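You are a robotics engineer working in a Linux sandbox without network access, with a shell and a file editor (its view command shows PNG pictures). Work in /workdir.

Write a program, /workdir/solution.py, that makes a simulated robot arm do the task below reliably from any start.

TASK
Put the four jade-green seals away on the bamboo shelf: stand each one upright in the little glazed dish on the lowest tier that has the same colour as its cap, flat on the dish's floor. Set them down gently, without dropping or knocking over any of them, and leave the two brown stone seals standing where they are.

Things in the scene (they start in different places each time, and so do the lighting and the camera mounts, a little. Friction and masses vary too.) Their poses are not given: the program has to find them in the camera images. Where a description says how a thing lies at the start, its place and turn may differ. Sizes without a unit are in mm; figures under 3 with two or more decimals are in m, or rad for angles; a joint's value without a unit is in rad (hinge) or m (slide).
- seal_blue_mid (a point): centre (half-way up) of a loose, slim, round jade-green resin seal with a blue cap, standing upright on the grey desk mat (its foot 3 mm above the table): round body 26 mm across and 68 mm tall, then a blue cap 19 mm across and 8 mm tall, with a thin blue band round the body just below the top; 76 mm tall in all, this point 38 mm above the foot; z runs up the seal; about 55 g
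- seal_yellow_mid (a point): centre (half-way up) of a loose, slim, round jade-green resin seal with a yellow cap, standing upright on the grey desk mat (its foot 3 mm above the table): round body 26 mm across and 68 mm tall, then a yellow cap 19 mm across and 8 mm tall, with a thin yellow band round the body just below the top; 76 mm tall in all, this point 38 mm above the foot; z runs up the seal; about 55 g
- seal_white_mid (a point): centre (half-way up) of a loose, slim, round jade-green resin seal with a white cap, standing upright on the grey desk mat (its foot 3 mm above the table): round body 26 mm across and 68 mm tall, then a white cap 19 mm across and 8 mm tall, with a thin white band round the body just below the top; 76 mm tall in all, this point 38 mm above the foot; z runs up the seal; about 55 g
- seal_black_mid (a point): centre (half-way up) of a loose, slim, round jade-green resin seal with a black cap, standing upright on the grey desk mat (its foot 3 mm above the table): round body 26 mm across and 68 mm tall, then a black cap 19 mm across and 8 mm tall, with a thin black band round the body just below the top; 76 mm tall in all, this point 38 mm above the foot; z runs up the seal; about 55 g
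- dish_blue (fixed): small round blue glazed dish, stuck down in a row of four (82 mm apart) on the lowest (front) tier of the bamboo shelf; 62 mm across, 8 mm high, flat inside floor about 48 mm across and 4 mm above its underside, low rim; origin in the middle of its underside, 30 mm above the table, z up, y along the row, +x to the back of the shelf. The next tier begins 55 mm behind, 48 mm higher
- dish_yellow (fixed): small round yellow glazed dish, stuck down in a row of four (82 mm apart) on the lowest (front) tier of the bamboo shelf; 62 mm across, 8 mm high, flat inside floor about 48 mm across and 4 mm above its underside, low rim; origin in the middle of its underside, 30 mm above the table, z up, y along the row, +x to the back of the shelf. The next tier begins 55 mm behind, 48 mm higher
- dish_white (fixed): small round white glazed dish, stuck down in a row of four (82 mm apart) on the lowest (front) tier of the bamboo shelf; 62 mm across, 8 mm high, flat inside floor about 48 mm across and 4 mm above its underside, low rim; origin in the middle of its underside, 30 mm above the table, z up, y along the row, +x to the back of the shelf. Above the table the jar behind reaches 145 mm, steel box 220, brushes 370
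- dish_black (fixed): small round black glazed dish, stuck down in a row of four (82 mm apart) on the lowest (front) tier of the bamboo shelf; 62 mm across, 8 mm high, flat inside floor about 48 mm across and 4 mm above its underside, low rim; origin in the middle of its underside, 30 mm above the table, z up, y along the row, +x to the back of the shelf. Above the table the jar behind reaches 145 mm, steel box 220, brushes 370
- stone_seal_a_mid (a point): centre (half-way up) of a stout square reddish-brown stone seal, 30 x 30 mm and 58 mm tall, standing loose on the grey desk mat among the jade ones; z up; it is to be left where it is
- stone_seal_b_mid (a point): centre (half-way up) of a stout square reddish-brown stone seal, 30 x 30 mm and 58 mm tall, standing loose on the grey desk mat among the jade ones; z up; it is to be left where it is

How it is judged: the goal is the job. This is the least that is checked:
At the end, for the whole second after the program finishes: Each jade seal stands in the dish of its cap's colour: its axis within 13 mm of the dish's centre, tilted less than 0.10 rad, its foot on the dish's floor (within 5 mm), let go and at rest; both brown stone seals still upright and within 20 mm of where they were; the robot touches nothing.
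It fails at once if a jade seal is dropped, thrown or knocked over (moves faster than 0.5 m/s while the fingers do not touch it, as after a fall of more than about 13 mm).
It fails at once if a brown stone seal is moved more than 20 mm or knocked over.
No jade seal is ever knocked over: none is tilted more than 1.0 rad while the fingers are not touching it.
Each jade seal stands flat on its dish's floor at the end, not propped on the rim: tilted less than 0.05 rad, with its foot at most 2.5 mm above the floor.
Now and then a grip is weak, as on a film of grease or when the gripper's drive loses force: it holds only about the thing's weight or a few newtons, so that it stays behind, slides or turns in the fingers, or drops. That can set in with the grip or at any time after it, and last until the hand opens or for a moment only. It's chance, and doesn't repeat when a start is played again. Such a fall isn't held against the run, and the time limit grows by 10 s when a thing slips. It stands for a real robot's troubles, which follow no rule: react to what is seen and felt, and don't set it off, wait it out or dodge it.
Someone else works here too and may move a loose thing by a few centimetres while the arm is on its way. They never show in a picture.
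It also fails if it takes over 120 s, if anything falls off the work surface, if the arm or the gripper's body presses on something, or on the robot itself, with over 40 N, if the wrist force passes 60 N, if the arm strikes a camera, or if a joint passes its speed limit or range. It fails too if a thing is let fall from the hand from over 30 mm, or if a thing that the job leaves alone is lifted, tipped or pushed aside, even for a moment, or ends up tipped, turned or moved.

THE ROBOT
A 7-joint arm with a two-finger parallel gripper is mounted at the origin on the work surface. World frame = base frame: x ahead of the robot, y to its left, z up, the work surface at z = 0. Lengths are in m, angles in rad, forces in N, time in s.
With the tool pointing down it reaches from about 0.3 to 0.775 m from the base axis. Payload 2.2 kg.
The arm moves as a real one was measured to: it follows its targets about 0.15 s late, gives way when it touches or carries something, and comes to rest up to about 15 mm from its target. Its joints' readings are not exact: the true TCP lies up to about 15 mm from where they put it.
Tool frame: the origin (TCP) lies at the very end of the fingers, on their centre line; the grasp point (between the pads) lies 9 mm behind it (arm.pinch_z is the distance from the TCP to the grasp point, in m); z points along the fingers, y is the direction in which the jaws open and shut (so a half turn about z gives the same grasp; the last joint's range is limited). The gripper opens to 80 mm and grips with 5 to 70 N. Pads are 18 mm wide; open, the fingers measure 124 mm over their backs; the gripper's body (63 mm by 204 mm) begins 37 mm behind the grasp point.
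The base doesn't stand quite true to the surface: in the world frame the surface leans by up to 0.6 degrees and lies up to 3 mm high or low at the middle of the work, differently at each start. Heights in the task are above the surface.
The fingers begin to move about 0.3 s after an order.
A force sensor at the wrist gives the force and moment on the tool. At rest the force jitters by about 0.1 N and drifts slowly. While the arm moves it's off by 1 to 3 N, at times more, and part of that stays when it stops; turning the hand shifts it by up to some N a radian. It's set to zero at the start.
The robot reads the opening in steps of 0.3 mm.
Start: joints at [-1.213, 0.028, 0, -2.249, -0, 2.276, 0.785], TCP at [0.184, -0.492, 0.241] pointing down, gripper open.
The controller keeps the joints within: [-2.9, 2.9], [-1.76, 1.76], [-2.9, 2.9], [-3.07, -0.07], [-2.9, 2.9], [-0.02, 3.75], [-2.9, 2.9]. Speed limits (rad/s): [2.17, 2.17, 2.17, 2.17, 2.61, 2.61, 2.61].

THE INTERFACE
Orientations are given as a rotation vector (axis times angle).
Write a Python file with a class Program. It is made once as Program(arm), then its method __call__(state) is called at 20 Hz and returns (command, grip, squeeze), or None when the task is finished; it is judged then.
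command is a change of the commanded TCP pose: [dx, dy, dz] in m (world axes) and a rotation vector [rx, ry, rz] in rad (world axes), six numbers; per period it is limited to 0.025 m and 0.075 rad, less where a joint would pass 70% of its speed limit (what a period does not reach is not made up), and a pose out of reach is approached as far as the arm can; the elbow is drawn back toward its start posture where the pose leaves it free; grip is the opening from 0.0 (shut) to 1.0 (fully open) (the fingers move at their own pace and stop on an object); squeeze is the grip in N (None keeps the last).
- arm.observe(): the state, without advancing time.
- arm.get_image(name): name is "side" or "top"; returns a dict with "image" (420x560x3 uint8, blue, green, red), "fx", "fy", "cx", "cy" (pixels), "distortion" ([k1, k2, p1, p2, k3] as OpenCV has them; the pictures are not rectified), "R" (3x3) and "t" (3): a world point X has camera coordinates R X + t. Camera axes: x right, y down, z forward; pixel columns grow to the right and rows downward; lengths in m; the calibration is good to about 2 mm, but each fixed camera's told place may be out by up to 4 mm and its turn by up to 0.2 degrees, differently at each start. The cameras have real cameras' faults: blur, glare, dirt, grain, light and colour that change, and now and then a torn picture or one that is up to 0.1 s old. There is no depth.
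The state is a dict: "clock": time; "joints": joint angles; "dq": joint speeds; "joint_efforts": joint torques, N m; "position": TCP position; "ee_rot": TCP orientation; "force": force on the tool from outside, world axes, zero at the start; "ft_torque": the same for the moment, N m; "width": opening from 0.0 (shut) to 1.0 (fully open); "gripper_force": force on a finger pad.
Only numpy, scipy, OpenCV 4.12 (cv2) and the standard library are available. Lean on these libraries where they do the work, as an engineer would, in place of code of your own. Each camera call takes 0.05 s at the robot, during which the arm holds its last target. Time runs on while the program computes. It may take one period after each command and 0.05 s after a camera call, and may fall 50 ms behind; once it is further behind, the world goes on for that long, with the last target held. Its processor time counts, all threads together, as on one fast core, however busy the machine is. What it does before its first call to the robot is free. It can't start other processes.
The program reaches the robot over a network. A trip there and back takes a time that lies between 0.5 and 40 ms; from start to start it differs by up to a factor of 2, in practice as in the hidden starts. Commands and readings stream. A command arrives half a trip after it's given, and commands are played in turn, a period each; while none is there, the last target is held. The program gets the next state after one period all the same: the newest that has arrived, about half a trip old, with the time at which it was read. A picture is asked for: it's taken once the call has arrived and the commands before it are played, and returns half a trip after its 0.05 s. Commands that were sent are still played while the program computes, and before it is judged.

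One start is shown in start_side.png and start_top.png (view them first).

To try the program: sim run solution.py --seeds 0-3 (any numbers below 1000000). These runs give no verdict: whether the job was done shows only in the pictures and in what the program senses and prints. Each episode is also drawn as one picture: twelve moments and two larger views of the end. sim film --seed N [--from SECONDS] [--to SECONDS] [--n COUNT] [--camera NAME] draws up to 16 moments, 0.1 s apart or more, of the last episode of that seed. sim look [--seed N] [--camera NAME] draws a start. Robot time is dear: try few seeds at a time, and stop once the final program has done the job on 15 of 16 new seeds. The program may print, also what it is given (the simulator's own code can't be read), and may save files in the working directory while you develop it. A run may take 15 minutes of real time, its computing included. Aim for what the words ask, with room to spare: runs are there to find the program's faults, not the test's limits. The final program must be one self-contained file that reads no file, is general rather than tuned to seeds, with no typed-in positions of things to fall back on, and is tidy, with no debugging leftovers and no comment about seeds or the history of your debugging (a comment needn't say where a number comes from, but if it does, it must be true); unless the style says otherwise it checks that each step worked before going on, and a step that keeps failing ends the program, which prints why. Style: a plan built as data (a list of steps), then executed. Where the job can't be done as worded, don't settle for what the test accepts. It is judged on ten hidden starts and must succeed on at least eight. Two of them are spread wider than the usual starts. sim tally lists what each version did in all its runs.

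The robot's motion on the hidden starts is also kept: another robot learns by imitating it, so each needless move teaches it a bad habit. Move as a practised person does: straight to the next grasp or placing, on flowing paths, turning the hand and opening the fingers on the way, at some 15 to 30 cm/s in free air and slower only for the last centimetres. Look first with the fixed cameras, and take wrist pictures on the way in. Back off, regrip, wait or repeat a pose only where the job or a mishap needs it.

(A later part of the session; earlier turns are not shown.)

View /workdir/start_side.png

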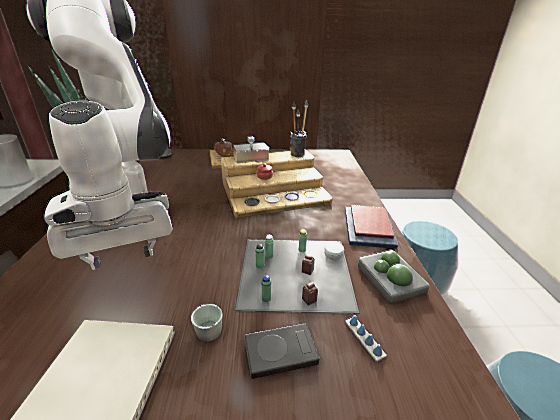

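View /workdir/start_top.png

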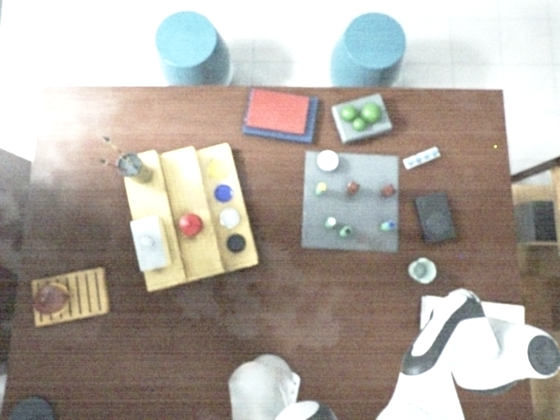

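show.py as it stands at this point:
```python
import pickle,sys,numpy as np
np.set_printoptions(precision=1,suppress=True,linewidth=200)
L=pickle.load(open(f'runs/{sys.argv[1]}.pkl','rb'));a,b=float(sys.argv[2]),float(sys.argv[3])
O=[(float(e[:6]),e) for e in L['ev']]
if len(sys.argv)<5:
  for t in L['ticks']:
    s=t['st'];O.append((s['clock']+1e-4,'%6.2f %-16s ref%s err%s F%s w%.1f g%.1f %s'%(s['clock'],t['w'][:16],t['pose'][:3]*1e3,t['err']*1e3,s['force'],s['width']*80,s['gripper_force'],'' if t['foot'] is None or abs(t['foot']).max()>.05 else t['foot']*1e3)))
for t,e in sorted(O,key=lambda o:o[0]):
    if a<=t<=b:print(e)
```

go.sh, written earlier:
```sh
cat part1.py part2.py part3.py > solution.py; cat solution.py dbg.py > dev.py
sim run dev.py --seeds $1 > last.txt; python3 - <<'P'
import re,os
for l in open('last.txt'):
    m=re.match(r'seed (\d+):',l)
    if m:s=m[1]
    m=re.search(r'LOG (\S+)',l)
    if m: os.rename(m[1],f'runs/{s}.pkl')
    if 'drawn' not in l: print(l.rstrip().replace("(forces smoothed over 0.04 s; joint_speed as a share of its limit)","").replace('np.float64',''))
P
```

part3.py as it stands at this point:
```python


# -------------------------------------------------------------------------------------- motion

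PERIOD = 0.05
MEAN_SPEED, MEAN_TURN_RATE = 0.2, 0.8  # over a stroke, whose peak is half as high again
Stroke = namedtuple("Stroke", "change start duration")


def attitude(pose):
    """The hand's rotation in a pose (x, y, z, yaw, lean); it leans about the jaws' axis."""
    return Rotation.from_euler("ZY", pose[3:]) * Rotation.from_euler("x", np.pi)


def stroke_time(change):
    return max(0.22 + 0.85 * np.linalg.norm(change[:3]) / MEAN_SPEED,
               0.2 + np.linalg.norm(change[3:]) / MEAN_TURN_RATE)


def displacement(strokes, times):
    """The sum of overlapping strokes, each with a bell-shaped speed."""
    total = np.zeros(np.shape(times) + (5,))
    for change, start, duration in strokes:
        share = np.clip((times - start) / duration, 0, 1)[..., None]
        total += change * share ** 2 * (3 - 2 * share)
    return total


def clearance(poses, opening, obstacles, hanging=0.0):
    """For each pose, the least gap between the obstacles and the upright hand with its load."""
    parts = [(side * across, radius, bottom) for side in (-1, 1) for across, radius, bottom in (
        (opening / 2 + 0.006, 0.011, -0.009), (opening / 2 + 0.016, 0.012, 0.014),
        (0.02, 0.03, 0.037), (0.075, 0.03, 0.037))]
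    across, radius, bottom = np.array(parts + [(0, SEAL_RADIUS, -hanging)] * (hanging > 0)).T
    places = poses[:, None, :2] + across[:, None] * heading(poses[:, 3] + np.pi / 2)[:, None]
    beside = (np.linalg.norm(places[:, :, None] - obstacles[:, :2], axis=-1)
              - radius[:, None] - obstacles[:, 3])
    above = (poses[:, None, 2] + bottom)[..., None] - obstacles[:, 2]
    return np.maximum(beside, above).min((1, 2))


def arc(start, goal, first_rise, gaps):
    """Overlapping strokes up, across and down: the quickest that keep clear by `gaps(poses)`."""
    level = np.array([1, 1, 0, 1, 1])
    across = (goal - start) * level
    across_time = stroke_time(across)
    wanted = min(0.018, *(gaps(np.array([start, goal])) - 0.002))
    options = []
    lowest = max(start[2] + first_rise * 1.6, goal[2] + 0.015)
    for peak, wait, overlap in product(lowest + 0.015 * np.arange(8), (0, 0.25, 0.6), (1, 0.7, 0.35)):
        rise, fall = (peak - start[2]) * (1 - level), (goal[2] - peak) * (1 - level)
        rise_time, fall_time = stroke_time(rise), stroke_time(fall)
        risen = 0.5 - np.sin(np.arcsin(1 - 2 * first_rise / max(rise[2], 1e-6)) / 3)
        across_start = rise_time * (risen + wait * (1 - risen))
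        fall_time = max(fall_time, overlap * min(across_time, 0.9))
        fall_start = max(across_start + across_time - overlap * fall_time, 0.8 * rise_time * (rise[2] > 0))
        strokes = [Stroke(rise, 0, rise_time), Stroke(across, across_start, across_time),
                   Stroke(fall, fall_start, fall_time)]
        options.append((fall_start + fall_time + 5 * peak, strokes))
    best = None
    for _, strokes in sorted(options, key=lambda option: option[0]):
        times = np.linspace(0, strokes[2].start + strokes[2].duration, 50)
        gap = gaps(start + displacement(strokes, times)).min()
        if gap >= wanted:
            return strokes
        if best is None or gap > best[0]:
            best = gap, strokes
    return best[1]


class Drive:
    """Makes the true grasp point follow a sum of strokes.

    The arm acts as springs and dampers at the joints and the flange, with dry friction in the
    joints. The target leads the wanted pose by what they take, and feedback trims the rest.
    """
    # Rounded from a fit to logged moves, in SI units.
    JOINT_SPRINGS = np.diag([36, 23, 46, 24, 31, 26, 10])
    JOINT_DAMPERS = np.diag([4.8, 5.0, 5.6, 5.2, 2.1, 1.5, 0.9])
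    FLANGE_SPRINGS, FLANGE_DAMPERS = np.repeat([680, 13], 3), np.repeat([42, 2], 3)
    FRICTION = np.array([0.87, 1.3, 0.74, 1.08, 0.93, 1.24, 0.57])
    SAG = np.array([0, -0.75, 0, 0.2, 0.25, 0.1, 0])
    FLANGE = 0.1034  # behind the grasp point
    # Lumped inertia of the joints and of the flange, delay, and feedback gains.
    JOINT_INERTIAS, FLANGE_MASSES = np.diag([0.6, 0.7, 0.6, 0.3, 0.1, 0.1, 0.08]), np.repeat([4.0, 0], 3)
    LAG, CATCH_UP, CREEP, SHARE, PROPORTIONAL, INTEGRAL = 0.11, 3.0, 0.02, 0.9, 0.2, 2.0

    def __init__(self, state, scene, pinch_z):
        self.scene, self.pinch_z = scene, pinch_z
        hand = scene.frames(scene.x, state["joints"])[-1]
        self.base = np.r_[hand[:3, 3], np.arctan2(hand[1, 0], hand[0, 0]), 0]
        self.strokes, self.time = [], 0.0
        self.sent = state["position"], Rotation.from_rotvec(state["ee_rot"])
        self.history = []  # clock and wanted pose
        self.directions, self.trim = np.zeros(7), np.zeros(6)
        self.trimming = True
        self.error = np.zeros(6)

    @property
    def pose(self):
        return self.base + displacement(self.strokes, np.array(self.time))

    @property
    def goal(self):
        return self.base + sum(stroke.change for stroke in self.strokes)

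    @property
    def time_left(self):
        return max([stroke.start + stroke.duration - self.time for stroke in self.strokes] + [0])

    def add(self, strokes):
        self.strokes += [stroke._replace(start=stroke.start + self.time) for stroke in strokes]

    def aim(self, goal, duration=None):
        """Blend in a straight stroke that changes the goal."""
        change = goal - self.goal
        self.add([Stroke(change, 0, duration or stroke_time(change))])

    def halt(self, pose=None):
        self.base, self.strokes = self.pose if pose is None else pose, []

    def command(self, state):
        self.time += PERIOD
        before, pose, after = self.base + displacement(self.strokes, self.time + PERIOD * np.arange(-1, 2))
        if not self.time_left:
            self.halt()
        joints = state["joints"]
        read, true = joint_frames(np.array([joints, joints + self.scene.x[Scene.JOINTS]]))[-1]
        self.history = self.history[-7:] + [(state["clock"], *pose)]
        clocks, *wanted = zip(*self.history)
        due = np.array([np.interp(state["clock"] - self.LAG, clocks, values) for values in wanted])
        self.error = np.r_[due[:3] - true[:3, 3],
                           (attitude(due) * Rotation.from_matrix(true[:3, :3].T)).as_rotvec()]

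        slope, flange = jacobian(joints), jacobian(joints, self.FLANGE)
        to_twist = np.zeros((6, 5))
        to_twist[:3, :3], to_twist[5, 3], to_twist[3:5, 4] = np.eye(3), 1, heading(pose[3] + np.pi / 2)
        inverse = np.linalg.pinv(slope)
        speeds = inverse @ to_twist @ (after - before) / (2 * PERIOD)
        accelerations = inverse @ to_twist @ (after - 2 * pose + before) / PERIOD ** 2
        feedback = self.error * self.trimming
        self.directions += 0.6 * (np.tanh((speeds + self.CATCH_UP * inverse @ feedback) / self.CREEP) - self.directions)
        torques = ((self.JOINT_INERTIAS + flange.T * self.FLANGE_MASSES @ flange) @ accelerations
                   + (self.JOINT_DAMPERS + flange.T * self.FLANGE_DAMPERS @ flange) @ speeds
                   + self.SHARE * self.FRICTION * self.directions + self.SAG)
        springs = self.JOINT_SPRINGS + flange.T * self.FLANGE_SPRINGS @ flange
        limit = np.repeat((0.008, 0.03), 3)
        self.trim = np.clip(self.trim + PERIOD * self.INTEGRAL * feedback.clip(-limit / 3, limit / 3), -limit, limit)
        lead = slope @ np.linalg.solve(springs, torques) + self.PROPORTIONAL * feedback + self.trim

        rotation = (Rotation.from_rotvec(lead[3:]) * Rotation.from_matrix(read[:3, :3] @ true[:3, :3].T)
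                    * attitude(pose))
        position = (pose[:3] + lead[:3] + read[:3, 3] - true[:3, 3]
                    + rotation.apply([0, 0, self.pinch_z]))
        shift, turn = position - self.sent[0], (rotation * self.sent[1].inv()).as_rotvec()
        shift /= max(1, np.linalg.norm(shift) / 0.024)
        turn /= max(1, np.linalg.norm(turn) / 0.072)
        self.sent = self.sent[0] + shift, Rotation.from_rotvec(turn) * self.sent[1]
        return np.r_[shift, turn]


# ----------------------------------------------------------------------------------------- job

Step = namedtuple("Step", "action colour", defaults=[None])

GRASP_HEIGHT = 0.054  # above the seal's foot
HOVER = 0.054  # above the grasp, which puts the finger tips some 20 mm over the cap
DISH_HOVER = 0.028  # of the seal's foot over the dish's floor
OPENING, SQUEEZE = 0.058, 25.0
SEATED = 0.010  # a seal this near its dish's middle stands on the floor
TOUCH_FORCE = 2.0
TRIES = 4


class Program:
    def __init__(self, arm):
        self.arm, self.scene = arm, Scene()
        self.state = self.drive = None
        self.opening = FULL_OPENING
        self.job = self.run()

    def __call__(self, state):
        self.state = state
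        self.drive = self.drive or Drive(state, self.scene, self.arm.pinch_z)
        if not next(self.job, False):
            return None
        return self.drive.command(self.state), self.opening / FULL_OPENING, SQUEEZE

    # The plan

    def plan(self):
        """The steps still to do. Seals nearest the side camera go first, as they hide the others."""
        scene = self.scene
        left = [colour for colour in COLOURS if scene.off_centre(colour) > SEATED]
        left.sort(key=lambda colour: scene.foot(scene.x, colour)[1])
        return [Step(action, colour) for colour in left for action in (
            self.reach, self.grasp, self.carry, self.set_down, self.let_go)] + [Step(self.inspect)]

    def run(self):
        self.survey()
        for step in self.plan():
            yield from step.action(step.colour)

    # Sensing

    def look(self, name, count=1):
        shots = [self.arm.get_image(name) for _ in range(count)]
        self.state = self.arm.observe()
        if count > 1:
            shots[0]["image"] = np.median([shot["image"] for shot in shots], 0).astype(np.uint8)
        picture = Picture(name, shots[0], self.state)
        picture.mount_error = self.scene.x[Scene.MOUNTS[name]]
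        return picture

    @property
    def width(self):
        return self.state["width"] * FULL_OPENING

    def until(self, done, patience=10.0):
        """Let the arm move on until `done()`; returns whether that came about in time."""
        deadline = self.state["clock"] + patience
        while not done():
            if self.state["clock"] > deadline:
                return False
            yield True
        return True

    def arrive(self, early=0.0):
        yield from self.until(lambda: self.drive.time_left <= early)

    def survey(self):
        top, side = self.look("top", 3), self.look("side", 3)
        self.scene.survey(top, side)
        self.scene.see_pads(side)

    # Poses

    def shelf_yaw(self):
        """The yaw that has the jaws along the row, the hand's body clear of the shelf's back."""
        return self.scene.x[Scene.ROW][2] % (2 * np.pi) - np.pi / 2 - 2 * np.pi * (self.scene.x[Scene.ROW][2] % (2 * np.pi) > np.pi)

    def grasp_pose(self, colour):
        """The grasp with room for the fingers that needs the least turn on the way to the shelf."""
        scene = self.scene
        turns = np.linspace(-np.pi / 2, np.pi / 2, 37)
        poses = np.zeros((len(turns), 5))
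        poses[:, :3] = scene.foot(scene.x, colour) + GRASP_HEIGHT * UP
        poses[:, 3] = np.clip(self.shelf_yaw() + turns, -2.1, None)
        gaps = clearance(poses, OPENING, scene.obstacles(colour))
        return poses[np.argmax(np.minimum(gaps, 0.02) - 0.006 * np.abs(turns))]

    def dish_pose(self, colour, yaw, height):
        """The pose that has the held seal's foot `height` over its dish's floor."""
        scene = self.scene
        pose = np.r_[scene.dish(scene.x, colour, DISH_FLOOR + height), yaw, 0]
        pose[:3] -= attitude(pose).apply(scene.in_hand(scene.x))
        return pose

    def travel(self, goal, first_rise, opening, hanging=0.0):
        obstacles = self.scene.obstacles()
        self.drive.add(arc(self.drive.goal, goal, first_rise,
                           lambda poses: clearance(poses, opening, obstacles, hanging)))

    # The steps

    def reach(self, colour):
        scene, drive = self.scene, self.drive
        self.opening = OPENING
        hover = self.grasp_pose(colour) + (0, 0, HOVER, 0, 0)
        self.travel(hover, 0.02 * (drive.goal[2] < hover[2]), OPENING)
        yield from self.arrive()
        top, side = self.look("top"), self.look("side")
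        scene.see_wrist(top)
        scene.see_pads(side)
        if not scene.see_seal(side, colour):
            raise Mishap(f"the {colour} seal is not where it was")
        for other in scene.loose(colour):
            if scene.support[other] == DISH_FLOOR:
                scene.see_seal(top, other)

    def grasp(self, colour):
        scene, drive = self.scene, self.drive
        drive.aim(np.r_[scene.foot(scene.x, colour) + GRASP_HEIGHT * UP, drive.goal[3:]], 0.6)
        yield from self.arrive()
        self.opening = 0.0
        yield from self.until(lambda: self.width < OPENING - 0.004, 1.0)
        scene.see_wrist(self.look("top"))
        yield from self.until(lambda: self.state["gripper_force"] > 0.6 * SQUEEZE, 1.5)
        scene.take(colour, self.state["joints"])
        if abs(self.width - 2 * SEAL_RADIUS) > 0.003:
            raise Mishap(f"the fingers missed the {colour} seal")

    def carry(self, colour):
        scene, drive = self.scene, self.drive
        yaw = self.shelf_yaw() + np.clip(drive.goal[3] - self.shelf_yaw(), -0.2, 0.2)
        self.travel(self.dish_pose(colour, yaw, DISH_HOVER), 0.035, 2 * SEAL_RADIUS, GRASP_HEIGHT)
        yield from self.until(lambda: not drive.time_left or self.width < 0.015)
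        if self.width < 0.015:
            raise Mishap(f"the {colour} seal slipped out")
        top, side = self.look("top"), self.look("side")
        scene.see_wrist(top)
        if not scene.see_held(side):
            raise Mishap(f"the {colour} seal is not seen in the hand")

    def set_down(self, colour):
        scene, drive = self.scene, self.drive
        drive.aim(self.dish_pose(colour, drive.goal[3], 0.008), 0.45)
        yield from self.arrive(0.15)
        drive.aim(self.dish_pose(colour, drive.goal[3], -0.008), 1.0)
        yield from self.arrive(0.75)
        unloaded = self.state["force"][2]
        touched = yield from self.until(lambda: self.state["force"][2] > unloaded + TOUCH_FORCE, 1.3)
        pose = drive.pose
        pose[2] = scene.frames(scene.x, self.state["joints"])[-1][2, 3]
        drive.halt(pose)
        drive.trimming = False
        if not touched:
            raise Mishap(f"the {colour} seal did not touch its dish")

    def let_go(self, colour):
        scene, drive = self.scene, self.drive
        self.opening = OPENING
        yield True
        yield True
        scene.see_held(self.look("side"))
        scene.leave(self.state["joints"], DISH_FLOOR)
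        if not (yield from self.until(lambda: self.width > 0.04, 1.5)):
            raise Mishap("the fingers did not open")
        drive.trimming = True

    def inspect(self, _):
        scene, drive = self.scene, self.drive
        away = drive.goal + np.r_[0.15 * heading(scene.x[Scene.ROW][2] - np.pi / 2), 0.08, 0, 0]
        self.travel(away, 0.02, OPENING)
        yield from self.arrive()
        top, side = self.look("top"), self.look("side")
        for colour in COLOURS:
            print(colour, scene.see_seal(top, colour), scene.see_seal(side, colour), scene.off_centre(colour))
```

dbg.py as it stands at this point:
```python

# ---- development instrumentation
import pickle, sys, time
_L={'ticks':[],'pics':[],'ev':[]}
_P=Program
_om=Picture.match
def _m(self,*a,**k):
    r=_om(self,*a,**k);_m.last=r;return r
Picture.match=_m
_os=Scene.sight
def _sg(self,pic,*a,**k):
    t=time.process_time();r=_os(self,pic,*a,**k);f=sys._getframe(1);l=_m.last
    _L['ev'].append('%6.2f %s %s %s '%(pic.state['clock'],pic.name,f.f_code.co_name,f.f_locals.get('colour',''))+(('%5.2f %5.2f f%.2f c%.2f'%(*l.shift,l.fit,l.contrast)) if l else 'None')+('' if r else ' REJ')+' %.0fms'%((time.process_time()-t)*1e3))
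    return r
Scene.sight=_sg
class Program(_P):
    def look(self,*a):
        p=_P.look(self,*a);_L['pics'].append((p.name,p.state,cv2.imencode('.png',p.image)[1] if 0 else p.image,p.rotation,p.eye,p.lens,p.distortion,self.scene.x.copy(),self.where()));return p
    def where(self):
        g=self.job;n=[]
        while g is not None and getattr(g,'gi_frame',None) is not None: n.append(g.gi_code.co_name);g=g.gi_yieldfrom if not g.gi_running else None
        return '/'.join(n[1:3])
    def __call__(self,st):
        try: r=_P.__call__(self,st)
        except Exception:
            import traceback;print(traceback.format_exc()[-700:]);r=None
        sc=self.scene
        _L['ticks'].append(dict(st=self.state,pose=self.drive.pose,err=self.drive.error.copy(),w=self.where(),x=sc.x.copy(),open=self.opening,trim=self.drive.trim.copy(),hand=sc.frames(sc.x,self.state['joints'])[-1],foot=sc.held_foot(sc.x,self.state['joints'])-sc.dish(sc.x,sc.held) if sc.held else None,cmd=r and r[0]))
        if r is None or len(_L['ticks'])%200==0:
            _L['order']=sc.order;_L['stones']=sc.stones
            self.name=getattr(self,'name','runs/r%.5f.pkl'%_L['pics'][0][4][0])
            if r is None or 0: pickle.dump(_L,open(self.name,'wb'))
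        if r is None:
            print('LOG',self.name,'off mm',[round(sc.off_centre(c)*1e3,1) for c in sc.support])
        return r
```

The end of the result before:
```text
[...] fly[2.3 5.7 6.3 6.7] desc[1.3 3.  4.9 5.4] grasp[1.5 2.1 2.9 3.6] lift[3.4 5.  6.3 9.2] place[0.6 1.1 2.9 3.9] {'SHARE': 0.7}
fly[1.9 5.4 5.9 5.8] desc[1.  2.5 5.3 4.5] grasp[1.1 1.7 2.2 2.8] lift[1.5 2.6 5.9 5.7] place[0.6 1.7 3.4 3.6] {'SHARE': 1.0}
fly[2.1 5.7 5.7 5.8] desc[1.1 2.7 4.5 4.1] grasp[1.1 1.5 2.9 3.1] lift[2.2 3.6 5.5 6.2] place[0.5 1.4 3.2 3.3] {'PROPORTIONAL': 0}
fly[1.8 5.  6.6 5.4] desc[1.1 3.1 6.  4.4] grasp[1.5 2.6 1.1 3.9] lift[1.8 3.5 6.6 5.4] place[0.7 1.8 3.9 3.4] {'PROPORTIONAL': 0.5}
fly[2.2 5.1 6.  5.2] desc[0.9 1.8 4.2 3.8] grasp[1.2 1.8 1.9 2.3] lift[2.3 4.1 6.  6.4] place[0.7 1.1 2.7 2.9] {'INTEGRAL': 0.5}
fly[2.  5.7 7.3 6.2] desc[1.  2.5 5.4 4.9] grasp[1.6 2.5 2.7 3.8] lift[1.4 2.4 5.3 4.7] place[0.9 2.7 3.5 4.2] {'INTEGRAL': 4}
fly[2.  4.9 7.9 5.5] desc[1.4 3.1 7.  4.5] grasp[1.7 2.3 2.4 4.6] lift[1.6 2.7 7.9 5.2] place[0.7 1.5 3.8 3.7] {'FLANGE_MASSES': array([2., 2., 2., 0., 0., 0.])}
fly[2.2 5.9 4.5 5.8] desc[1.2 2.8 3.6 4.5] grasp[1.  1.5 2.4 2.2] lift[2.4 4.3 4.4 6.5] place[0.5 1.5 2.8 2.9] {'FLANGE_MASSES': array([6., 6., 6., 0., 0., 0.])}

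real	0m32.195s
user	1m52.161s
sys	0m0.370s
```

```bash
cd /workdir; sed -i 's/np.repeat(\[4.0, 0\], 3)/np.repeat([7.0, 0], 3)/; s/= 0.11, 3.0, 0.02, 0.9, 0.2, 2.0/= 0.115, 5.0, 0.015, 0.95, 0.0, 0.7/' part3.py; export OMP_NUM_THREADS=1; python3 tune.py "[{},dict(LAG=.105),dict(LAG=.125),dict(CATCH_UP=8),dict(PROPORTIONAL=.2),dict(INTEGRAL=0),dict(INTEGRAL=1.5),dict(FLANGE_MASSES=np.repeat([9.,0],3))]"; sh go.sh 1-2; python3 show.py 1 2.3 9.5 | cut -c1-170
```

```text
fly[3.3 7.4 3.9 5.9] desc[1.5 2.5 2.  4.7] grasp[0.6 1.3 1.6 1. ] lift[2.7 4.9 3.7 7.7] place[0.9 1.5 2.1 2.7] {}
fly[2.8 6.1 5.5 5.9] desc[1.6 3.1 3.2 4.6] grasp[0.7 1.3 2.  0.9] lift[2.7 5.  5.1 7.4] place[0.8 1.7 2.2 2.7] {'LAG': 0.105}
fly[4.6 9.9 6.  5.8] desc[1.7 3.3 2.8 4.8] grasp[0.7 1.5 1.2 1.2] lift[2.6 4.9 5.9 8. ] place[1.3 2.1 1.9 2.6] {'LAG': 0.125}
fly[3.3 7.5 3.8 5.7] desc[1.5 2.5 2.2 4.5] grasp[0.6 1.5 1.6 1.7] lift[2.7 5.1 3.8 8.2] place[0.9 1.5 1.8 2.8] {'CATCH_UP': 8}
fly[2.9 7.  3.8 5.6] desc[1.3 2.4 2.4 4.4] grasp[0.6 1.3 1.6 1.1] lift[2.6 4.8 3.8 7.4] place[0.8 1.5 2.3 2.8] {'PROPORTIONAL': 0.2}
fly[3.5 7.4 4.7 5.8] desc[1.  1.9 2.9 4. ] grasp[0.3 0.8 0.9 1.2] lift[2.5 4.7 3.4 7.3] place[0.4 1.  1.  2.5] {'INTEGRAL': 0}
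fly[3.1 8.  3.8 6.1] desc[1.6 2.8 2.1 5. ] grasp[0.5 0.8 1.9 1. ] lift[2.5 4.9 3.7 7.4] place[0.8 1.8 2.4 2.9] {'INTEGRAL': 1.5}
fly[4.  9.6 5.2 6.6] desc[1.8 3.1 3.2 5.7] grasp[0.6 1.3 1.2 1.1] lift[3.  5.8 5.  8.6] place[0.9 1.4 1.6 2.6] {'FLANGE_MASSES': array([9., 9., 9., 0., 0., 0.])}
seed 1: ran (35.35 s, 0.18 s of it while the program computed)
  peaks : {'wrist_N': 6.51, 'joint_speed': 0.35}
  printed:
    blue False True 0.0018613278026907052
    yellow False True 0.0007399222582968356
    white False True 0.0017442167629298678
    black True True 0.0006594773870841679
    LOG runs/r0.32284.pkl off mm [(1.6), (1.6), (0.7), (0.7)]
seed 2: ran (29.88 s, 0.21 s of it while the program computed)
  peaks : {'wrist_N': 6.13, 'joint_speed': 0.34}
  printed:
    blue True True 0.002202954082220193
    yellow False True 0.0009401313205985283
    white False True 0.005266691859126714
    black True True 0.0022777292288266456
    LOG runs/r0.32027.pkl off mm [(2.3), (1.1), (5.2), (2.3)]
2 run
  2.33 grasp/arrive     ref[ 431.3 -358.6   73.4] err[-1.1  0.7 -0.2 -1.   1.   2.3] F[0.6 0.3 0.8] w57.9 g0.0 
  2.38 grasp/arrive     ref[ 431.4 -358.7   66.9] err[-1.4  1.   0.1 -0.3  1.7  2.6] F[0.3 0.5 0.6] w57.9 g0.0 
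  2.42 grasp/arrive     ref[ 431.5 -358.8   61.3] err[-1.5  1.3  0.5  0.4  2.4  2.8] F[ 0.1 -0.2 -0.2] w57.9 g0.0 
  2.48 grasp/arrive     ref[ 431.6 -358.9   56.7] err[-1.5  1.5  0.7  1.1  3.1  2.9] F[ 0.2  0.1 -0.7] w57.9 g0.0 
  2.52 grasp/arrive     ref[ 431.7 -358.9   53.7] err[-1.5  1.7  0.8  1.9  4.1  2.8] F[-0.1  0.7 -0.1] w57.9 g0.0 
  2.58 grasp/arrive     ref[ 431.7 -359.    52.6] err[-1.6  1.9  0.6  2.9  5.2  2.5] F[ 0.3  0.7 -1.1] w57.9 g0.0 
  2.62 grasp/until      ref[ 431.7 -359.    52.6] err[-1.7  2.   0.5  4.1  6.5  2.4] F[ 0.4  0.3 -0.7] w57.9 g0.0 
  2.67 grasp/until      ref[ 431.7 -359.    52.6] err[-1.8  2.   0.4  5.2  7.3  2.1] F[ 0.6 -0.2 -0.6] w57.9 g0.0 
  2.73 grasp/until      ref[ 431.7 -359.    52.6] err[-1.8  1.8  0.1  5.2  7.1  1.7] F[ 0.7 -0.3  0.5] w57.9 g0.0 
  2.77 grasp/until      ref[ 431.7 -359.    52.6] err[-1.8  1.7  0.1  5.1  6.9  1.6] F[0.3 0.1 0.2] w57.9 g0.0 
  2.83 grasp/until      ref[ 431.7 -359.    52.6] err[-1.3  1.3  0.4  3.6  4.7  1.6] F[0.2 0.2 0. ] w57.9 g0.0 
  2.88 grasp/until      ref[ 431.7 -359.    52.6] err[-0.7  0.9  0.7  1.6  1.9  1.6] F[ 0.   0.4 -0.1] w57.9 g0.0 
  2.92 grasp/until      ref[ 431.7 -359.    52.6] err[-0.3  0.6  0.9  0.1 -0.3  1.6] F[-0.1  0.3 -0. ] w57.9 g0.0 
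  2.98 grasp/until      ref[ 431.7 -359.    52.6] err[-0.   0.4  1.  -0.7 -1.6  1.6] F[-0.3  0.2 -0.2] w56.3 g0.0 
  3.08 top see_wrist  -1.38  0.88 f0.86 c0.68 12ms
  3.08 grasp/until      ref[ 431.7 -359.    52.6] err[ 0.1 -0.7  1.9 -1.8 -1.9  0.4] F[ 0.2  0.2 -0. ] w47.4 g0.0 
  3.13 grasp/until      ref[ 431.7 -359.    52.6] err[ 0.  -0.6  1.8 -1.9 -1.7  0.8] F[-0.1  0.2  0.2] w42.3 g0.0 
  3.18 grasp/until      ref[ 431.7 -359.    52.6] err[ 0.  -0.6  1.7 -2.  -1.4  1. ] F[ 0.2  0.4 -0.1] w37.5 g0.0 
  3.23 grasp/until      ref[ 431.7 -359.    52.6] err[-0.  -0.6  1.6 -2.1 -1.   1.5] F[ 0.3  0.4 -0.3] w32.4 g0.0 
  3.28 grasp/until      ref[ 431.7 -359.    52.6] err[ 0.  -0.3  1.2 -1.9 -0.5  1.8] F[ 0.3  0.3 -0.2] w27.7 g0.0 
  3.33 carry/until      ref[ 431.7 -359.    54.4] err[ 0.1  0.1  0.9 -1.3 -0.3  1.8] F[ 0.1  0.2 -0.7] w24.8 g25.0 
  3.38 carry/until      ref[ 431.7 -359.    59.3] err[ 0.4  0.5  0.8 -0.6 -0.7  1.7] F[ 0.1  0.  -0.7] w24.8 g25.0 
  3.43 carry/until      ref[ 431.7 -359.    66.6] err[ 0.6  0.8  2.   0.4 -1.2  1.8] F[-0.2  0.2 -1.8] w24.8 g25.0 
  3.48 carry/until      ref[ 431.7 -359.    75.8] err[-0.3  1.4  3.6  1.2  2.5  2. ] F[ 0.2  0.8 -3.8] w24.8 g25.0 
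  3.53 carry/until      ref[ 431.7 -359.    86.3] err[-1.4  2.6  3.8  1.7  7.4  1.4] F[-1.3  0.3 -3. ] w24.8 g25.0 
  3.58 carry/until      ref[ 431.8 -358.5   97.3] err[-2.   3.8  3.   0.8  9.4  0.6] F[-0.1 -0.4 -3. ] w24.8 g25.0 
  3.63 carry/until      ref[ 432.  -356.9  108.4] err[-2.2  4.5  1.7 -0.6  9.4 -0.2] F[ 0.6 -0.4 -2.3] w24.8 g25.0 
  3.68 carry/until      ref[ 432.3 -354.1  118.9] err[-2.1  4.4  0.4 -2.2  8.3 -0.7] F[-0.3 -1.  -1.7] w24.8 g25.0 
  3.73 carry/until      ref[ 432.8 -350.3  128. ] err[-1.7  3.4 -0.4 -4.2  6.2  0.4] F[ 0.4 -0.6 -0.5] w24.8 g25.0 
  3.78 carry/until      ref[ 433.4 -345.4  135.4] err[-1.2  1.8 -0.5 -6.   3.6 -1.4] F[ 0.5 -0.   0.5] w24.8 g25.0 
  3.83 carry/until      ref[ 434.1 -339.6  140.2] err[-0.9 -0.1 -0.2 -7.3  0.7 -3. ] F[-0.1 -0.3  0.2] w24.8 g25.0 
  3.88 carry/until      ref[ 434.9 -332.8  141.9] err[-0.5 -1.9  0.4 -8.  -2.5 -3.1] F[-0.2 -0.4  0.5] w24.8 g25.0 
  3.93 carry/until      ref[ 435.8 -325.1  141.9] err[-0.1 -3.4  1.2 -7.7 -6.2 -3.4] F[-0.9 -0.1 -0.4] w24.8 g25.0 
  3.98 carry/until      ref[ 436.8 -316.5  141.9] err[ 0.3 -4.5  1.9 -7.4 -8.7 -3.4] F[-0.3  0.4  0.3] w24.8 g25.0 
  4.03 carry/until      ref[ 437.9 -307.2  141.9] err[  1.1  -5.2   2.5  -8.9 -12.7  -3.1] F[-0.3  1.2 -1.3] w24.8 g25.0 
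  4.08 carry/until      ref[ 439.1 -297.1  141.9] err[  1.1  -4.7   2.6  -7.4 -12.6  -2.5] F[-0.1  0.  -1.2] w24.8 g25.0 
  4.13 carry/until      ref[ 440.4 -286.2  141.9] err[ 0.5 -3.3  1.9 -3.8 -9.1 -1.9] F[ 0.4 -0.  -0.7] w24.8 g25.0 
  4.18 carry/until      ref[ 441.8 -274.7  141.9] err[ 0.1 -2.   1.  -0.4 -5.8 -1.3] F[-0.2 -0.8 -0.5] w24.8 g25.0 
  4.23 carry/until      ref[ 443.3 -262.6  141.9] err[-0.2 -1.1  0.2  1.8 -3.3 -0.9] F[ 0.4 -1.  -1. ] w24.8 g25.0 
  4.28 carry/until      ref[ 444.8 -249.9  141.9] err[-0.2 -0.8 -0.3  3.  -1.7 -0.8] F[ 0.4 -0.3 -0.8] w24.8 g25.0 
  4.33 carry/until      ref[ 446.4 -236.7  141.9] err[-0.2 -0.9 -0.7  3.6 -0.7 -0.9] F[-0.1 -0.8  0.2] w24.8 g25.0 
  4.38 carry/until      ref[ 448.  -222.9  141.9] err[-0.1 -1.1 -0.9  4.  -0.1 -1.1] F[0.2 0.2 0.3] w24.8 g25.0 
  4.43 carry/until      ref[ 449.7 -208.8  141.9] err[ 0.  -1.4 -1.1  4.2  0.3 -1.3] F[ 0.2 -0.5 -0.1] w24.8 g25.0 
  4.48 carry/until      ref[ 451.4 -194.2  141.9] err[ 0.2 -1.5 -1.2  4.5  0.5 -1.6] F[ 0.   0.2 -0.2] w24.8 g25.0 
  4.53 carry/until      ref[ 453.2 -179.3  141.9] err[ 0.4 -1.6 -1.2  4.7  0.6 -1.9] F[ 0.8 -0.  -0.2] w24.8 g25.0 
  4.58 carry/until      ref[ 455.  -164.1  141.9] err[ 0.6 -1.5 -1.3  5.   0.8 -2.1] F[ 0.5 -0.8  0.1] w24.8 g25.0 
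  4.63 carry/until      ref[ 456.9 -148.7  141.9] err[ 0.8 -1.4 -1.4  5.3  1.1 -2.3] F[ 1.8 -0.  -0.7] w24.8 g25.0 
  4.68 carry/until      ref[ 458.8 -133.   141.9] err[ 1.  -1.2 -1.4  5.6  1.4 -2.5] F[ 0.7 -1.1 -1.1] w24.8 g25.0 
  4.73 carry/until      ref[ 460.7 -117.1  141.9] err[ 1.1 -1.  -1.5  5.8  1.8 -2.6] F[0.6 0.  0.3] w24.8 g25.0 
  4.78 carry/until      ref[ 462.6 -101.2  141.9] err[ 1.2 -0.8 -1.6  5.9  2.2 -2.7] F[ 0.1 -0.8 -0.9] w24.8 g25.0 
  4.83 carry/until      ref[464.5 -85.1 141.9] err[ 1.4 -0.7 -1.7  5.9  2.7 -2.8] F[ 0.2  0.1 -0.5] w24.8 g25.0 
  4.88 carry/until      ref[466.4 -69.1 141.9] err[ 1.5 -0.6 -1.7  5.8  3.  -2.8] F[ 0.3 -0.4 -0.5] w24.8 g25.0 
  4.93 carry/until      ref[468.3 -53.  141.9] err[ 1.7 -0.4 -1.8  5.4  3.  -2.6] F[-0.3 -0.2 -0.6] w24.8 g25.0 
  4.98 carry/until      ref[470.2 -37.  141.9] err[ 1.9 -0.3 -1.9  4.7  2.7 -2.5] F[-0.7 -0.8  0.4] w24.8 g25.0 
  5.03 carry/until      ref[472.1 -21.2 141.9] err[ 2.1 -0.1 -1.9  3.9  2.7 -2.5] F[-0.5 -0.5  0. ] w24.8 g25.0 
  5.08 carry/until      ref[474.   -5.4 141.9] err[ 2.3  0.  -2.   2.9  3.2 -2.7] F[-0.4  0.8 -0.7] w24.8 g25.0 
  5.13 carry/until      ref[475.9  10.1 141.9] err[ 3.   0.3 -2.1  2.   3.5 -3. ] F[ 0.8  0.2 -0.3] w24.8 g25.0 
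  5.18 carry/until      ref[477.7  25.4 141.9] err[ 3.7  0.6 -2.1  0.9  3.2 -3.5] F[-0.1  0.1  0.1] w24.8 g25.0 
  5.23 carry/until      ref[479.5  40.3 141.9] err[ 4.   0.9 -2.  -0.3  1.2 -3.8] F[ 0.1  1.4 -1.3] w24.8 g25.0 
  5.28 carry/until      ref[481.3  55.  141.9] err[ 3.6  1.3 -2.  -1.5 -1.3 -3.9] F[-0.6 -0.6 -1.2] w24.8 g25.0 
  5.33 carry/until      ref[483.   69.3 141.7] err[ 2.9  1.5 -1.9 -2.8 -3.5 -3.9] F[-0.6 -0.4 -0.6] w24.8 g25.0 
  5.38 carry/until      ref[484.6  83.1 141. ] err[ 2.1  1.6 -1.6 -3.9 -5.5 -3.7] F[-0.2 -0.5 -1.7] w24.8 g25.0 
  5.43 carry/until      ref[486.2  96.4 139.9] err[ 1.5  1.7 -1.2 -4.7 -7.1 -3.5] F[ 0.5  0.1 -1.4] w24.8 g25.0 
  5.48 carry/until      ref[487.8 109.3 138.4] err[ 0.9  1.6 -0.7 -5.5 -7.1 -3.1] F[ 0.4  0.6 -0. ] w24.8 g25.0 
  5.53 carry/until      ref[489.2 121.6 136.5] err[ 0.5  1.6 -0.2 -5.3 -6.3 -2.9] F[ 0.7  0.4 -0. ] w24.8 g25.0 
  5.58 carry/until      ref[490.6 133.2 134.4] err[ 0.2  1.7  0.3 -4.2 -5.9 -2.3] F[ 0.9  0.8 -1. ] w24.8 g25.0 
  5.63 carry/until      ref[491.9 144.2 132.2] err[ 0.   1.6  0.7 -3.5 -5.4 -1.7] F[ 0.6  1.3 -0.5] w24.8 g25.0 
  5.68 carry/until      ref[493.2 154.5 129.7] err[-0.1  1.3  0.8 -3.5 -4.6 -1.2] F[ 0.3  0.8 -1.4] w24.8 g25.0 
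  5.73 carry/until      ref[494.3 164.1 127.2] err[-0.2  0.8  0.8 -4.1 -3.8 -0.9] F[-0.3  1.5 -0.8] w24.8 g25.0 
  5.78 carry/until      ref[495.4 172.8 124.8] err[-0.3  0.2  0.7 -5.  -3.5 -0.7] F[ 0.4  1.1 -1.2] w24.8 g25.0 
  5.83 carry/until      ref[496.3 180.7 122.3] err[-0.2 -0.2  0.6 -5.6 -3.4 -0.5] F[ 0.3  0.7 -0.6] w24.8 g25.0 [ -5.6 -47.1  43.4]
  5.88 carry/until      ref[497.1 187.8 120. ] err[-0.2 -0.3  0.5 -5.9 -3.7 -0.1] F[-0.   0.8 -0.9] w24.8 g25.0 [ -4.6 -37.9  41. ]
  5.93 carry/until      ref[497.9 193.9 117.8] err[-0.2 -0.2  0.5 -5.7 -3.9  0.2] F[ 0.2  0.8 -0.9] w24.8 g25.0 [ -3.6 -29.8  38.6]
  5.98 carry/until      ref[498.5 199.  115.9] err[-0.4  0.1  0.5 -4.9 -4.   0.6] F[-0.9  0.1 -0.9] w24.8 g25.0 [ -2.6 -23.   36.2]
  6.03 carry/until      ref[499.  203.1 114.3] err[-0.6  0.7  0.7 -3.5 -4.1  1.1] F[ 0.2  0.2 -0.1] w24.8 g25.0 [ -1.6 -17.2  33.9]
  6.08 carry/until      ref[499.3 206.1 113.1] err[-0.8  1.2  0.9 -2.  -4.2  1.5] F[ 0.8  0.3 -0.6] w24.8 g25.0 [ -0.8 -12.4  31.7]
  6.13 carry/until      ref[499.6 208.  112.3] err[-1.   1.6  1.1 -0.8 -4.   1.9] F[ 0.5  1.  -1. ] w24.8 g25.0 [-0.  -8.5 29.8]
  6.18 carry/until      ref[499.6 208.7 111.9] err[-1.2  1.8  1.3  0.  -3.6  2.1] F[ 0.2  0.8 -0.7] w24.8 g25.0 [ 0.6 -5.4 28.3]
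  6.23 carry/until      ref[499.6 208.7 111.9] err[-1.4  1.7  1.5  0.6 -3.1  2.1] F[ 0.   1.2 -0.9] w24.8 g25.0 [ 1.1 -3.1 27.1]
  6.35 top see_wrist  -1.62 -0.38 f0.80 c0.63 11ms
  6.41 set_down/arrive  ref[499.7 208.6 111.2] err[-2.  -0.5  0.5  2.   1.  -1.7] F[ 0.1  0.3 -0.4] w24.8 g25.0 [ 2.   3.5 28.3]
  6.41 side see_held   0.38 -1.62 f0.82 c0.39 24ms
  6.46 set_down/arrive  ref[499.7 208.3 109.3] err[-1.7 -1.3  0.3  2.   1.  -3.3] F[ 0.   0.4 -0.8] w24.8 g25.0 [ 1.7  4.3 28.3]
  6.51 set_down/arrive  ref[499.7 207.9 106.5] err[-1.5 -1.8  0.1  2.1  1.  -4.3] F[ 0.5  0.7 -0.5] w24.8 g25.0 [ 1.5  4.8 28.3]
  6.56 set_down/arrive  ref[499.7 207.4 103.2] err[-1.  -1.5 -0.5  3.   0.1 -3.8] F[0.3 1.2 0.6] w24.8 g25.0 [ 0.9  4.2 27.5]
  6.61 set_down/arrive  ref[499.7 206.9  99.7] err[-0.5 -0.3 -0.6  3.9 -0.6 -1.9] F[-0.2  0.5 -0.3] w24.8 g25.0 [ 0.4  2.6 25.1]
  6.66 set_down/arrive  ref[499.7 206.4  96.4] err[-0.2  0.9 -0.2  4.  -0.6  0.7] F[-0.3 -0.4 -0.4] w24.8 g25.0 [ 0.1  0.9 21.5]
  6.71 set_down/arrive  ref[499.7 206.   93.6] err[-0.1  1.9  0.4  3.6 -0.1  3.1] F[-0.7 -1.2  0.1] w24.8 g25.0 [ 0.1 -0.6 17.4]
  6.76 set_down/arrive  ref[499.7 205.7  91.5] err[-0.3  2.2  1.   3.   0.6  4.8] F[ 0.2 -0.4 -0.7] w24.8 g25.0 [ 0.3 -1.4 13.5]
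  6.81 set_down/arrive  ref[499.7 205.6  90.5] err[-0.4  2.   1.4  2.2  1.6  5.3] F[ 0.2  0.1 -1.9] w24.8 g25.0 [ 0.5 -1.6 10.1]
  6.86 set_down/arrive  ref[499.7 205.6  89.9] err[-0.5  1.4  1.5  1.4  3.   5. ] F[ 0.3  0.4 -1.5] w24.8 g25.0 [ 0.6 -1.3  7.7]
  6.91 set_down/arrive  ref[499.7 205.6  89.2] err[-0.4  0.6  1.4  0.6  4.3  3.9] F[-0.  -0.  -1.4] w24.8 g25.0 [ 0.7 -0.6  6.4]
  6.96 set_down/arrive  ref[499.7 205.6  88.4] err[-0.2 -0.2  1.2  0.4  4.1  2.6] F[-0.2  0.6 -0.6] w24.8 g25.0 [0.4 0.1 6. ]
  7.01 set_down/arrive  ref[499.7 205.6  87.5] err[-0.1 -0.6  0.8  0.   3.6  1.6] F[ 0.1  0.3 -0.4] w24.8 g25.0 [0.2 0.6 5.7]
  7.06 set_down/until   ref[499.7 205.6  86.4] err[ 0.1 -0.7  0.6 -1.2  2.   0.7] F[ 0.2  0.1 -0.6] w24.8 g25.0 [0.  0.8 5.2]
  7.11 set_down/until   ref[499.7 205.6  85.3] err[ 0.2 -0.6  0.5 -2.2  0.1 -0.5] F[-0.1  0.7 -0.3] w24.8 g25.0 [-0.2  0.7  4.4]
  7.16 set_down/until   ref[499.7 205.6  84.1] err[ 0.1 -0.1  0.5 -1.6 -1.4 -1.4] F[-0.1  0.8 -0.6] w24.8 g25.0 [-0.1  0.1  3.3]
  7.21 set_down/until   ref[499.7 205.6  82.9] err[-0.2  0.7  0.7  0.4 -2.5 -0.5] F[-0.2 -0.  -0.8] w24.8 g25.0 [ 0.  -0.7  2. ]
  7.26 set_down/until   ref[499.7 205.6  81.7] err[-0.6  1.4  0.9  2.6 -1.6 -0.2] F[ 0.2 -0.3 -0.7] w24.8 g25.0 [ 0.5 -1.5  0.6]
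  7.31 let_go           ref[499.7 205.6  82.2] err[-1.   1.6  1.   4.3  1.2 -0.7] F[-4.  -2.  13.7] w24.8 g24.9 [ 1.1 -1.9 -0.7]
  7.36 let_go           ref[499.7 205.6  82.2] err[-1.8  1.3 -0.2  5.5  5.7 -2.1] F[-1.1 -0.7  4.4] w24.8 g25.0 [ 2.1 -1.5 -0.6]
  7.47 side see_held   0.38 -0.62 f0.84 c0.31 20ms
  7.47 let_go/until     ref[499.7 205.6  82.2] err[-2.2  0.2 -0.3  6.4  9.3 -3. ] F[ 0.3 -0.3  3.3] w24.8 g25.0 
  7.53 let_go/until     ref[499.7 205.6  82.2] err[-2.1 -0.  -0.3  5.2  8.5 -0.7] F[ 0.1 -0.2  2.7] w24.8 g25.0 
  7.58 let_go/until     ref[499.7 205.6  82.2] err[-2.1 -0.  -0.3  4.4  8.1  1.3] F[ 0.3 -0.2  2.6] w24.8 g25.0 
  7.62 let_go/until     ref[499.7 205.6  82.2] err[-2.1 -0.  -0.3  3.5  7.6  3.1] F[ 0.4 -0.   2.3] w25.1 g10.5 
  7.67 let_go/until     ref[499.7 205.6  82.2] err[-2.1 -0.1 -0.2  2.6  7.1  5. ] F[-0.1 -0.2 -0.4] w27.7 g0.0 
  7.72 let_go/until     ref[499.7 205.6  82.2] err[-2.  -0.2 -0.2  1.9  6.6  6.6] F[0.3 0.1 0.2] w31.8 g0.0 
  7.78 let_go/until     ref[499.7 205.6  82.2] err[-1.9 -0.4 -0.2  1.6  6.3  8.1] F[0.3 0.1 0.4] w36.6 g0.0 
  7.83 reach/arrive     ref[499.7 205.6  84.1] err[-1.8 -0.4 -0.1  1.5  6.   9.5] F[-0.   0.3  0. ] w41.3 g0.0 
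  7.88 reach/arrive     ref[499.7 205.6  89.1] err[-1.8 -0.5  0.   1.6  5.7 10.6] F[0.2 0.2 0. ] w46.1 g0.0 
  7.92 reach/arrive     ref[499.7 205.6  96.3] err[-1.7 -0.6  1.3  1.5  5.6 11.2] F[ 0.4  0.  -0.6] w51.2 g0.0 
  7.97 reach/arrive     ref[499.7 205.5 105. ] err[-2.2 -1.   3.4 -1.8  6.3 10.1] F[-0.1  0.7 -2.2] w55.3 g0.0 
  8.03 reach/arrive     ref[499.8 204.5 114.2] err[-3.  -0.9  4.3 -5.   5.7  7.4] F[-0.1  1.1 -1.8] w57.2 g0.0 
  8.07 reach/arrive     ref[499.9 202.2 123.1] err[-3.6 -0.3  3.7 -6.2  3.3  4.7] F[-0.8  1.  -0.8] w57.6 g0.0 
  8.12 reach/arrive     ref[500.1 198.8 130.8] err[-3.7 -0.   2.2 -5.8  0.1  2.2] F[ 1.1  0.7 -0.2] w57.9 g0.0 
  8.18 reach/arrive     ref[500.4 194.3 136.4] err[-3.1 -0.   0.6 -4.6 -3.2  0.2] F[0.4 0.8 0.8] w57.9 g0.0 
  8.22 reach/arrive     ref[500.7 188.8 139.1] err[-1.9 -0.  -0.6 -3.  -6.3 -1.2] F[0.1 1.3 1.1] w57.9 g0.0 
  8.28 reach/arrive     ref[501.1 182.2 139.3] err[-0.2  0.1 -1.1 -1.1 -9.3 -2.1] F[-0.3  1.2  2.2] w57.9 g0.0 
  8.32 reach/arrive     ref[501.6 174.6 139.3] err[  1.4   0.4  -1.    1.1 -11.6  -2.4] F[-0.9  1.3  1.7] w57.9 g0.0 
  8.38 reach/arrive     ref[502.1 166.2 139.3] err[  2.8   0.9  -0.4   2.7 -13.5  -2.3] F[-0.5  0.8  1.6] w57.9 g0.0 
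  8.43 reach/arrive     ref[502.7 156.9 139.3] err[  3.2   1.3   0.4   3.1 -14.   -2.3] F[-0.3  0.8 -0.3] w57.9 g0.0 
  8.47 reach/arrive     ref[503.3 146.7 139.3] err[  2.2   1.4   0.4   1.2 -10.   -2. ] F[ 0.3  1.  -1.1] w57.9 g0.0 
  8.53 reach/arrive     ref[504.  135.9 139.3] err[ 1.   1.4  0.1 -1.1 -5.7 -1.6] F[-0.1  0.7 -0.4] w57.9 g0.0 
  8.57 reach/arrive     ref[504.7 124.3 139.3] err[ 0.1  1.4 -0.3 -3.  -2.6 -1.1] F[ 0.9  1.1 -0.5] w57.9 g0.0 
  8.62 reach/arrive     ref[505.4 112.1 139.3] err[-0.3  1.3 -0.6 -4.1 -0.7 -0.7] F[ 0.5  1.4 -0.2] w57.9 g0.0 
  8.68 reach/arrive     ref[506.2  99.2 139.3] err[-0.5  1.2 -0.8 -4.8  0.6 -0.4] F[-0.2  0.5 -1. ] w57.9 g0.0 
  8.72 reach/arrive     ref[507.   85.9 139.3] err[-0.5  1.  -1.  -5.   1.5 -0.2] F[ 0.3  0.4 -0.3] w57.9 g0.0 
  8.78 reach/arrive     ref[507.9  72.  139.3] err[-0.4  0.8 -1.1 -5.   2.3 -0. ] F[ 0.5  0.4 -0.1] w57.9 g0.0 
  8.82 reach/arrive     ref[508.7  57.6 139.3] err[-0.2  0.5 -1.2 -4.9  2.9  0.1] F[ 0.6 -0.3 -0.3] w57.9 g0.0 
  8.88 reach/arrive     ref[509.6  42.9 139.3] err[-0.1  0.3 -1.3 -4.7  3.5  0.3] F[-0.1  0.1 -0.1] w57.9 g0.0 
  8.93 reach/arrive     ref[510.6  27.9 139.3] err[ 0.1  0.1 -1.4 -4.6  4.   0.4] F[-0.9  0.9 -0.7] w57.9 g0.0 
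  8.97 reach/arrive     ref[511.5  12.5 139.3] err[ 0.2 -0.  -1.4 -4.3  4.4  0.6] F[-0.5 -0.2 -0.4] w57.9 g0.0 
  9.03 reach/arrive     ref[512.4  -3.1 139.3] err[ 0.3 -0.1 -1.5 -4.   4.3  0.7] F[-0.2 -0.1 -0.5] w57.9 g0.0 
  9.07 reach/arrive     ref[513.4 -18.9 139.3] err[ 0.5 -0.2 -1.5 -3.3  4.5  0.8] F[-0.2  0.2 -0.4] w57.9 g0.0 
  9.12 reach/arrive     ref[514.4 -34.8 139.3] err[ 1.2 -0.2 -1.5 -2.1  4.6  0.9] F[0.2 0.7 0.7] w57.9 g0.0 
  9.18 reach/arrive     ref[515.4 -50.9 139.3] err[ 1.9 -0.3 -1.6 -0.5  5.2  1. ] F[ 0.   0.6 -0.2] w57.9 g0.0 
  9.22 reach/arrive     ref[516.3 -66.9 139.3] err[ 2.  -0.7 -1.8  1.3  5.6  1.1] F[0.9 0.3 0.4] w57.9 g0.0 
  9.28 reach/arrive     ref[517.3 -83.  139.3] err[ 1.7 -1.2 -1.9  2.6  4.   1.1] F[-0.1  0.8  0.4] w57.9 g0.0 
  9.32 reach/arrive     ref[518.3 -99.  139.3] err[ 1.2 -1.6 -1.9  3.3  1.8  1.1] F[-0.3  0.3  0.2] w57.9 g0.0 
  9.38 reach/arrive     ref[ 519.3 -114.8  139.3] err[ 0.6 -1.9 -1.8  3.8 -0.1  1.1] F[-0.6 -0.4 -0.1] w57.9 g0.0 
  9.43 reach/arrive     ref[ 520.2 -130.5  139.3] err[-0.  -2.  -1.5  4.  -1.5  1. ] F[0.1 0.9 0. ] w57.9 g0.0 
  9.47 reach/arrive     ref[ 521.2 -146.   139.3] err[-0.4 -1.9 -1.   4.1 -2.5  1.1] F[-0.4  0.2 -0.4] w57.9 g0.0
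```

```bash
cd /workdir; sed -i 's/np.repeat(\[7.0, 0\], 3)/np.repeat([6.0, 0], 3)/; s/= 0.115, 5.0, 0.015, 0.95, 0.0, 0.7/= 0.11, 5.0, 0.015, 0.95, 0.0, 0.5/' part3.py
python3 - <<'E'
s=open('dbg.py').read()
s=s.replace('''            import traceback;print(traceback.format_exc()[-700:]);r=None
''','''            import traceback;print('%.2f'%st['clock'],traceback.format_exc()[-160:]);r=None
            def watch():
                self.drive.halt()
                for k in range(40):
                    if k%10==9:self.look('top');self.look('side')
                    yield True
            self.job=watch();return self(st)
''')
open('dbg.py','w').write(s)
E
sh go.sh 3-10 | grep -v "True 0.00"
```

```text
seed 3: ran (32.11 s, 0.38 s of it while the program computed)
  peaks : {'wrist_N': 8.79, 'joint_speed': 0.36}
  printed:
    LOG runs/r0.32357.pkl off mm [(1.7), (1.2), (2.9), (0.9)]
seed 4: ran (22.27 s, 0.16 s of it while the program computed)
  peaks : {'wrist_N': 6.88, 'joint_speed': 0.34}
  printed:
    18.34 lour)
      File "/workdir/dev.py", line 827, in reach
        raise Mishap(f"the {colour} seal is not where it was")
    program.Mishap: the blue seal is not where it was

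    LOG runs/r0.32058.pkl off mm [(430.6), (1.7), (5.1), (403.8)]
seed 5: ran (30.6 s, 0.32 s of it while the program computed)
  peaks : {'wrist_N': 7.06, 'joint_speed': 0.45}
  printed:
    LOG runs/r0.32188.pkl off mm [(1.5), (1.4), (1.2), (1.5)]
seed 6: ran (35.64 s, 0.33 s of it while the program computed)
  peaks : {'wrist_N': 6.18, 'joint_speed': 0.33}
  printed:
    LOG runs/r0.35835.pkl off mm [(2.4), (0.3), (2.4), (3.5)]
seed 7: ran (31.27 s, 0.22 s of it while the program computed)
  peaks : {'wrist_N': 4.99, 'joint_speed': 0.35}
  printed:
    LOG runs/r0.30441.pkl off mm [(1.8), (1.1), (1.9), (2.1)]
seed 8: ran (33.65 s, 0.26 s of it while the program computed)
  peaks : {'wrist_N': 6.27, 'joint_speed': 0.35}
  printed:
    LOG runs/r0.34792.pkl off mm [(1.7), (2.0), (0.4), (1.9)]
seed 9: ran (35.05 s, 0.32 s of it while the program computed)
  peaks : {'wrist_N': 7.56, 'joint_speed': 0.38}
  printed:
    LOG runs/r0.32902.pkl off mm [(2.6), (0.8), (6.8), (2.3)]
seed 10: ran (5.94 s, 0.18 s of it while the program computed)
  peaks : {'wrist_N': 1.75, 'joint_speed': 0.3}
  printed:
    2.03 ur)
      File "/workdir/dev.py", line 827, in reach
        raise Mishap(f"the {colour} seal is not where it was")
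    program.Mishap: the yellow seal is not where it was

    LOG runs/r0.35672.pkl off mm [(171.7), (252.9), (457.9), (427.9)]
8 run
```

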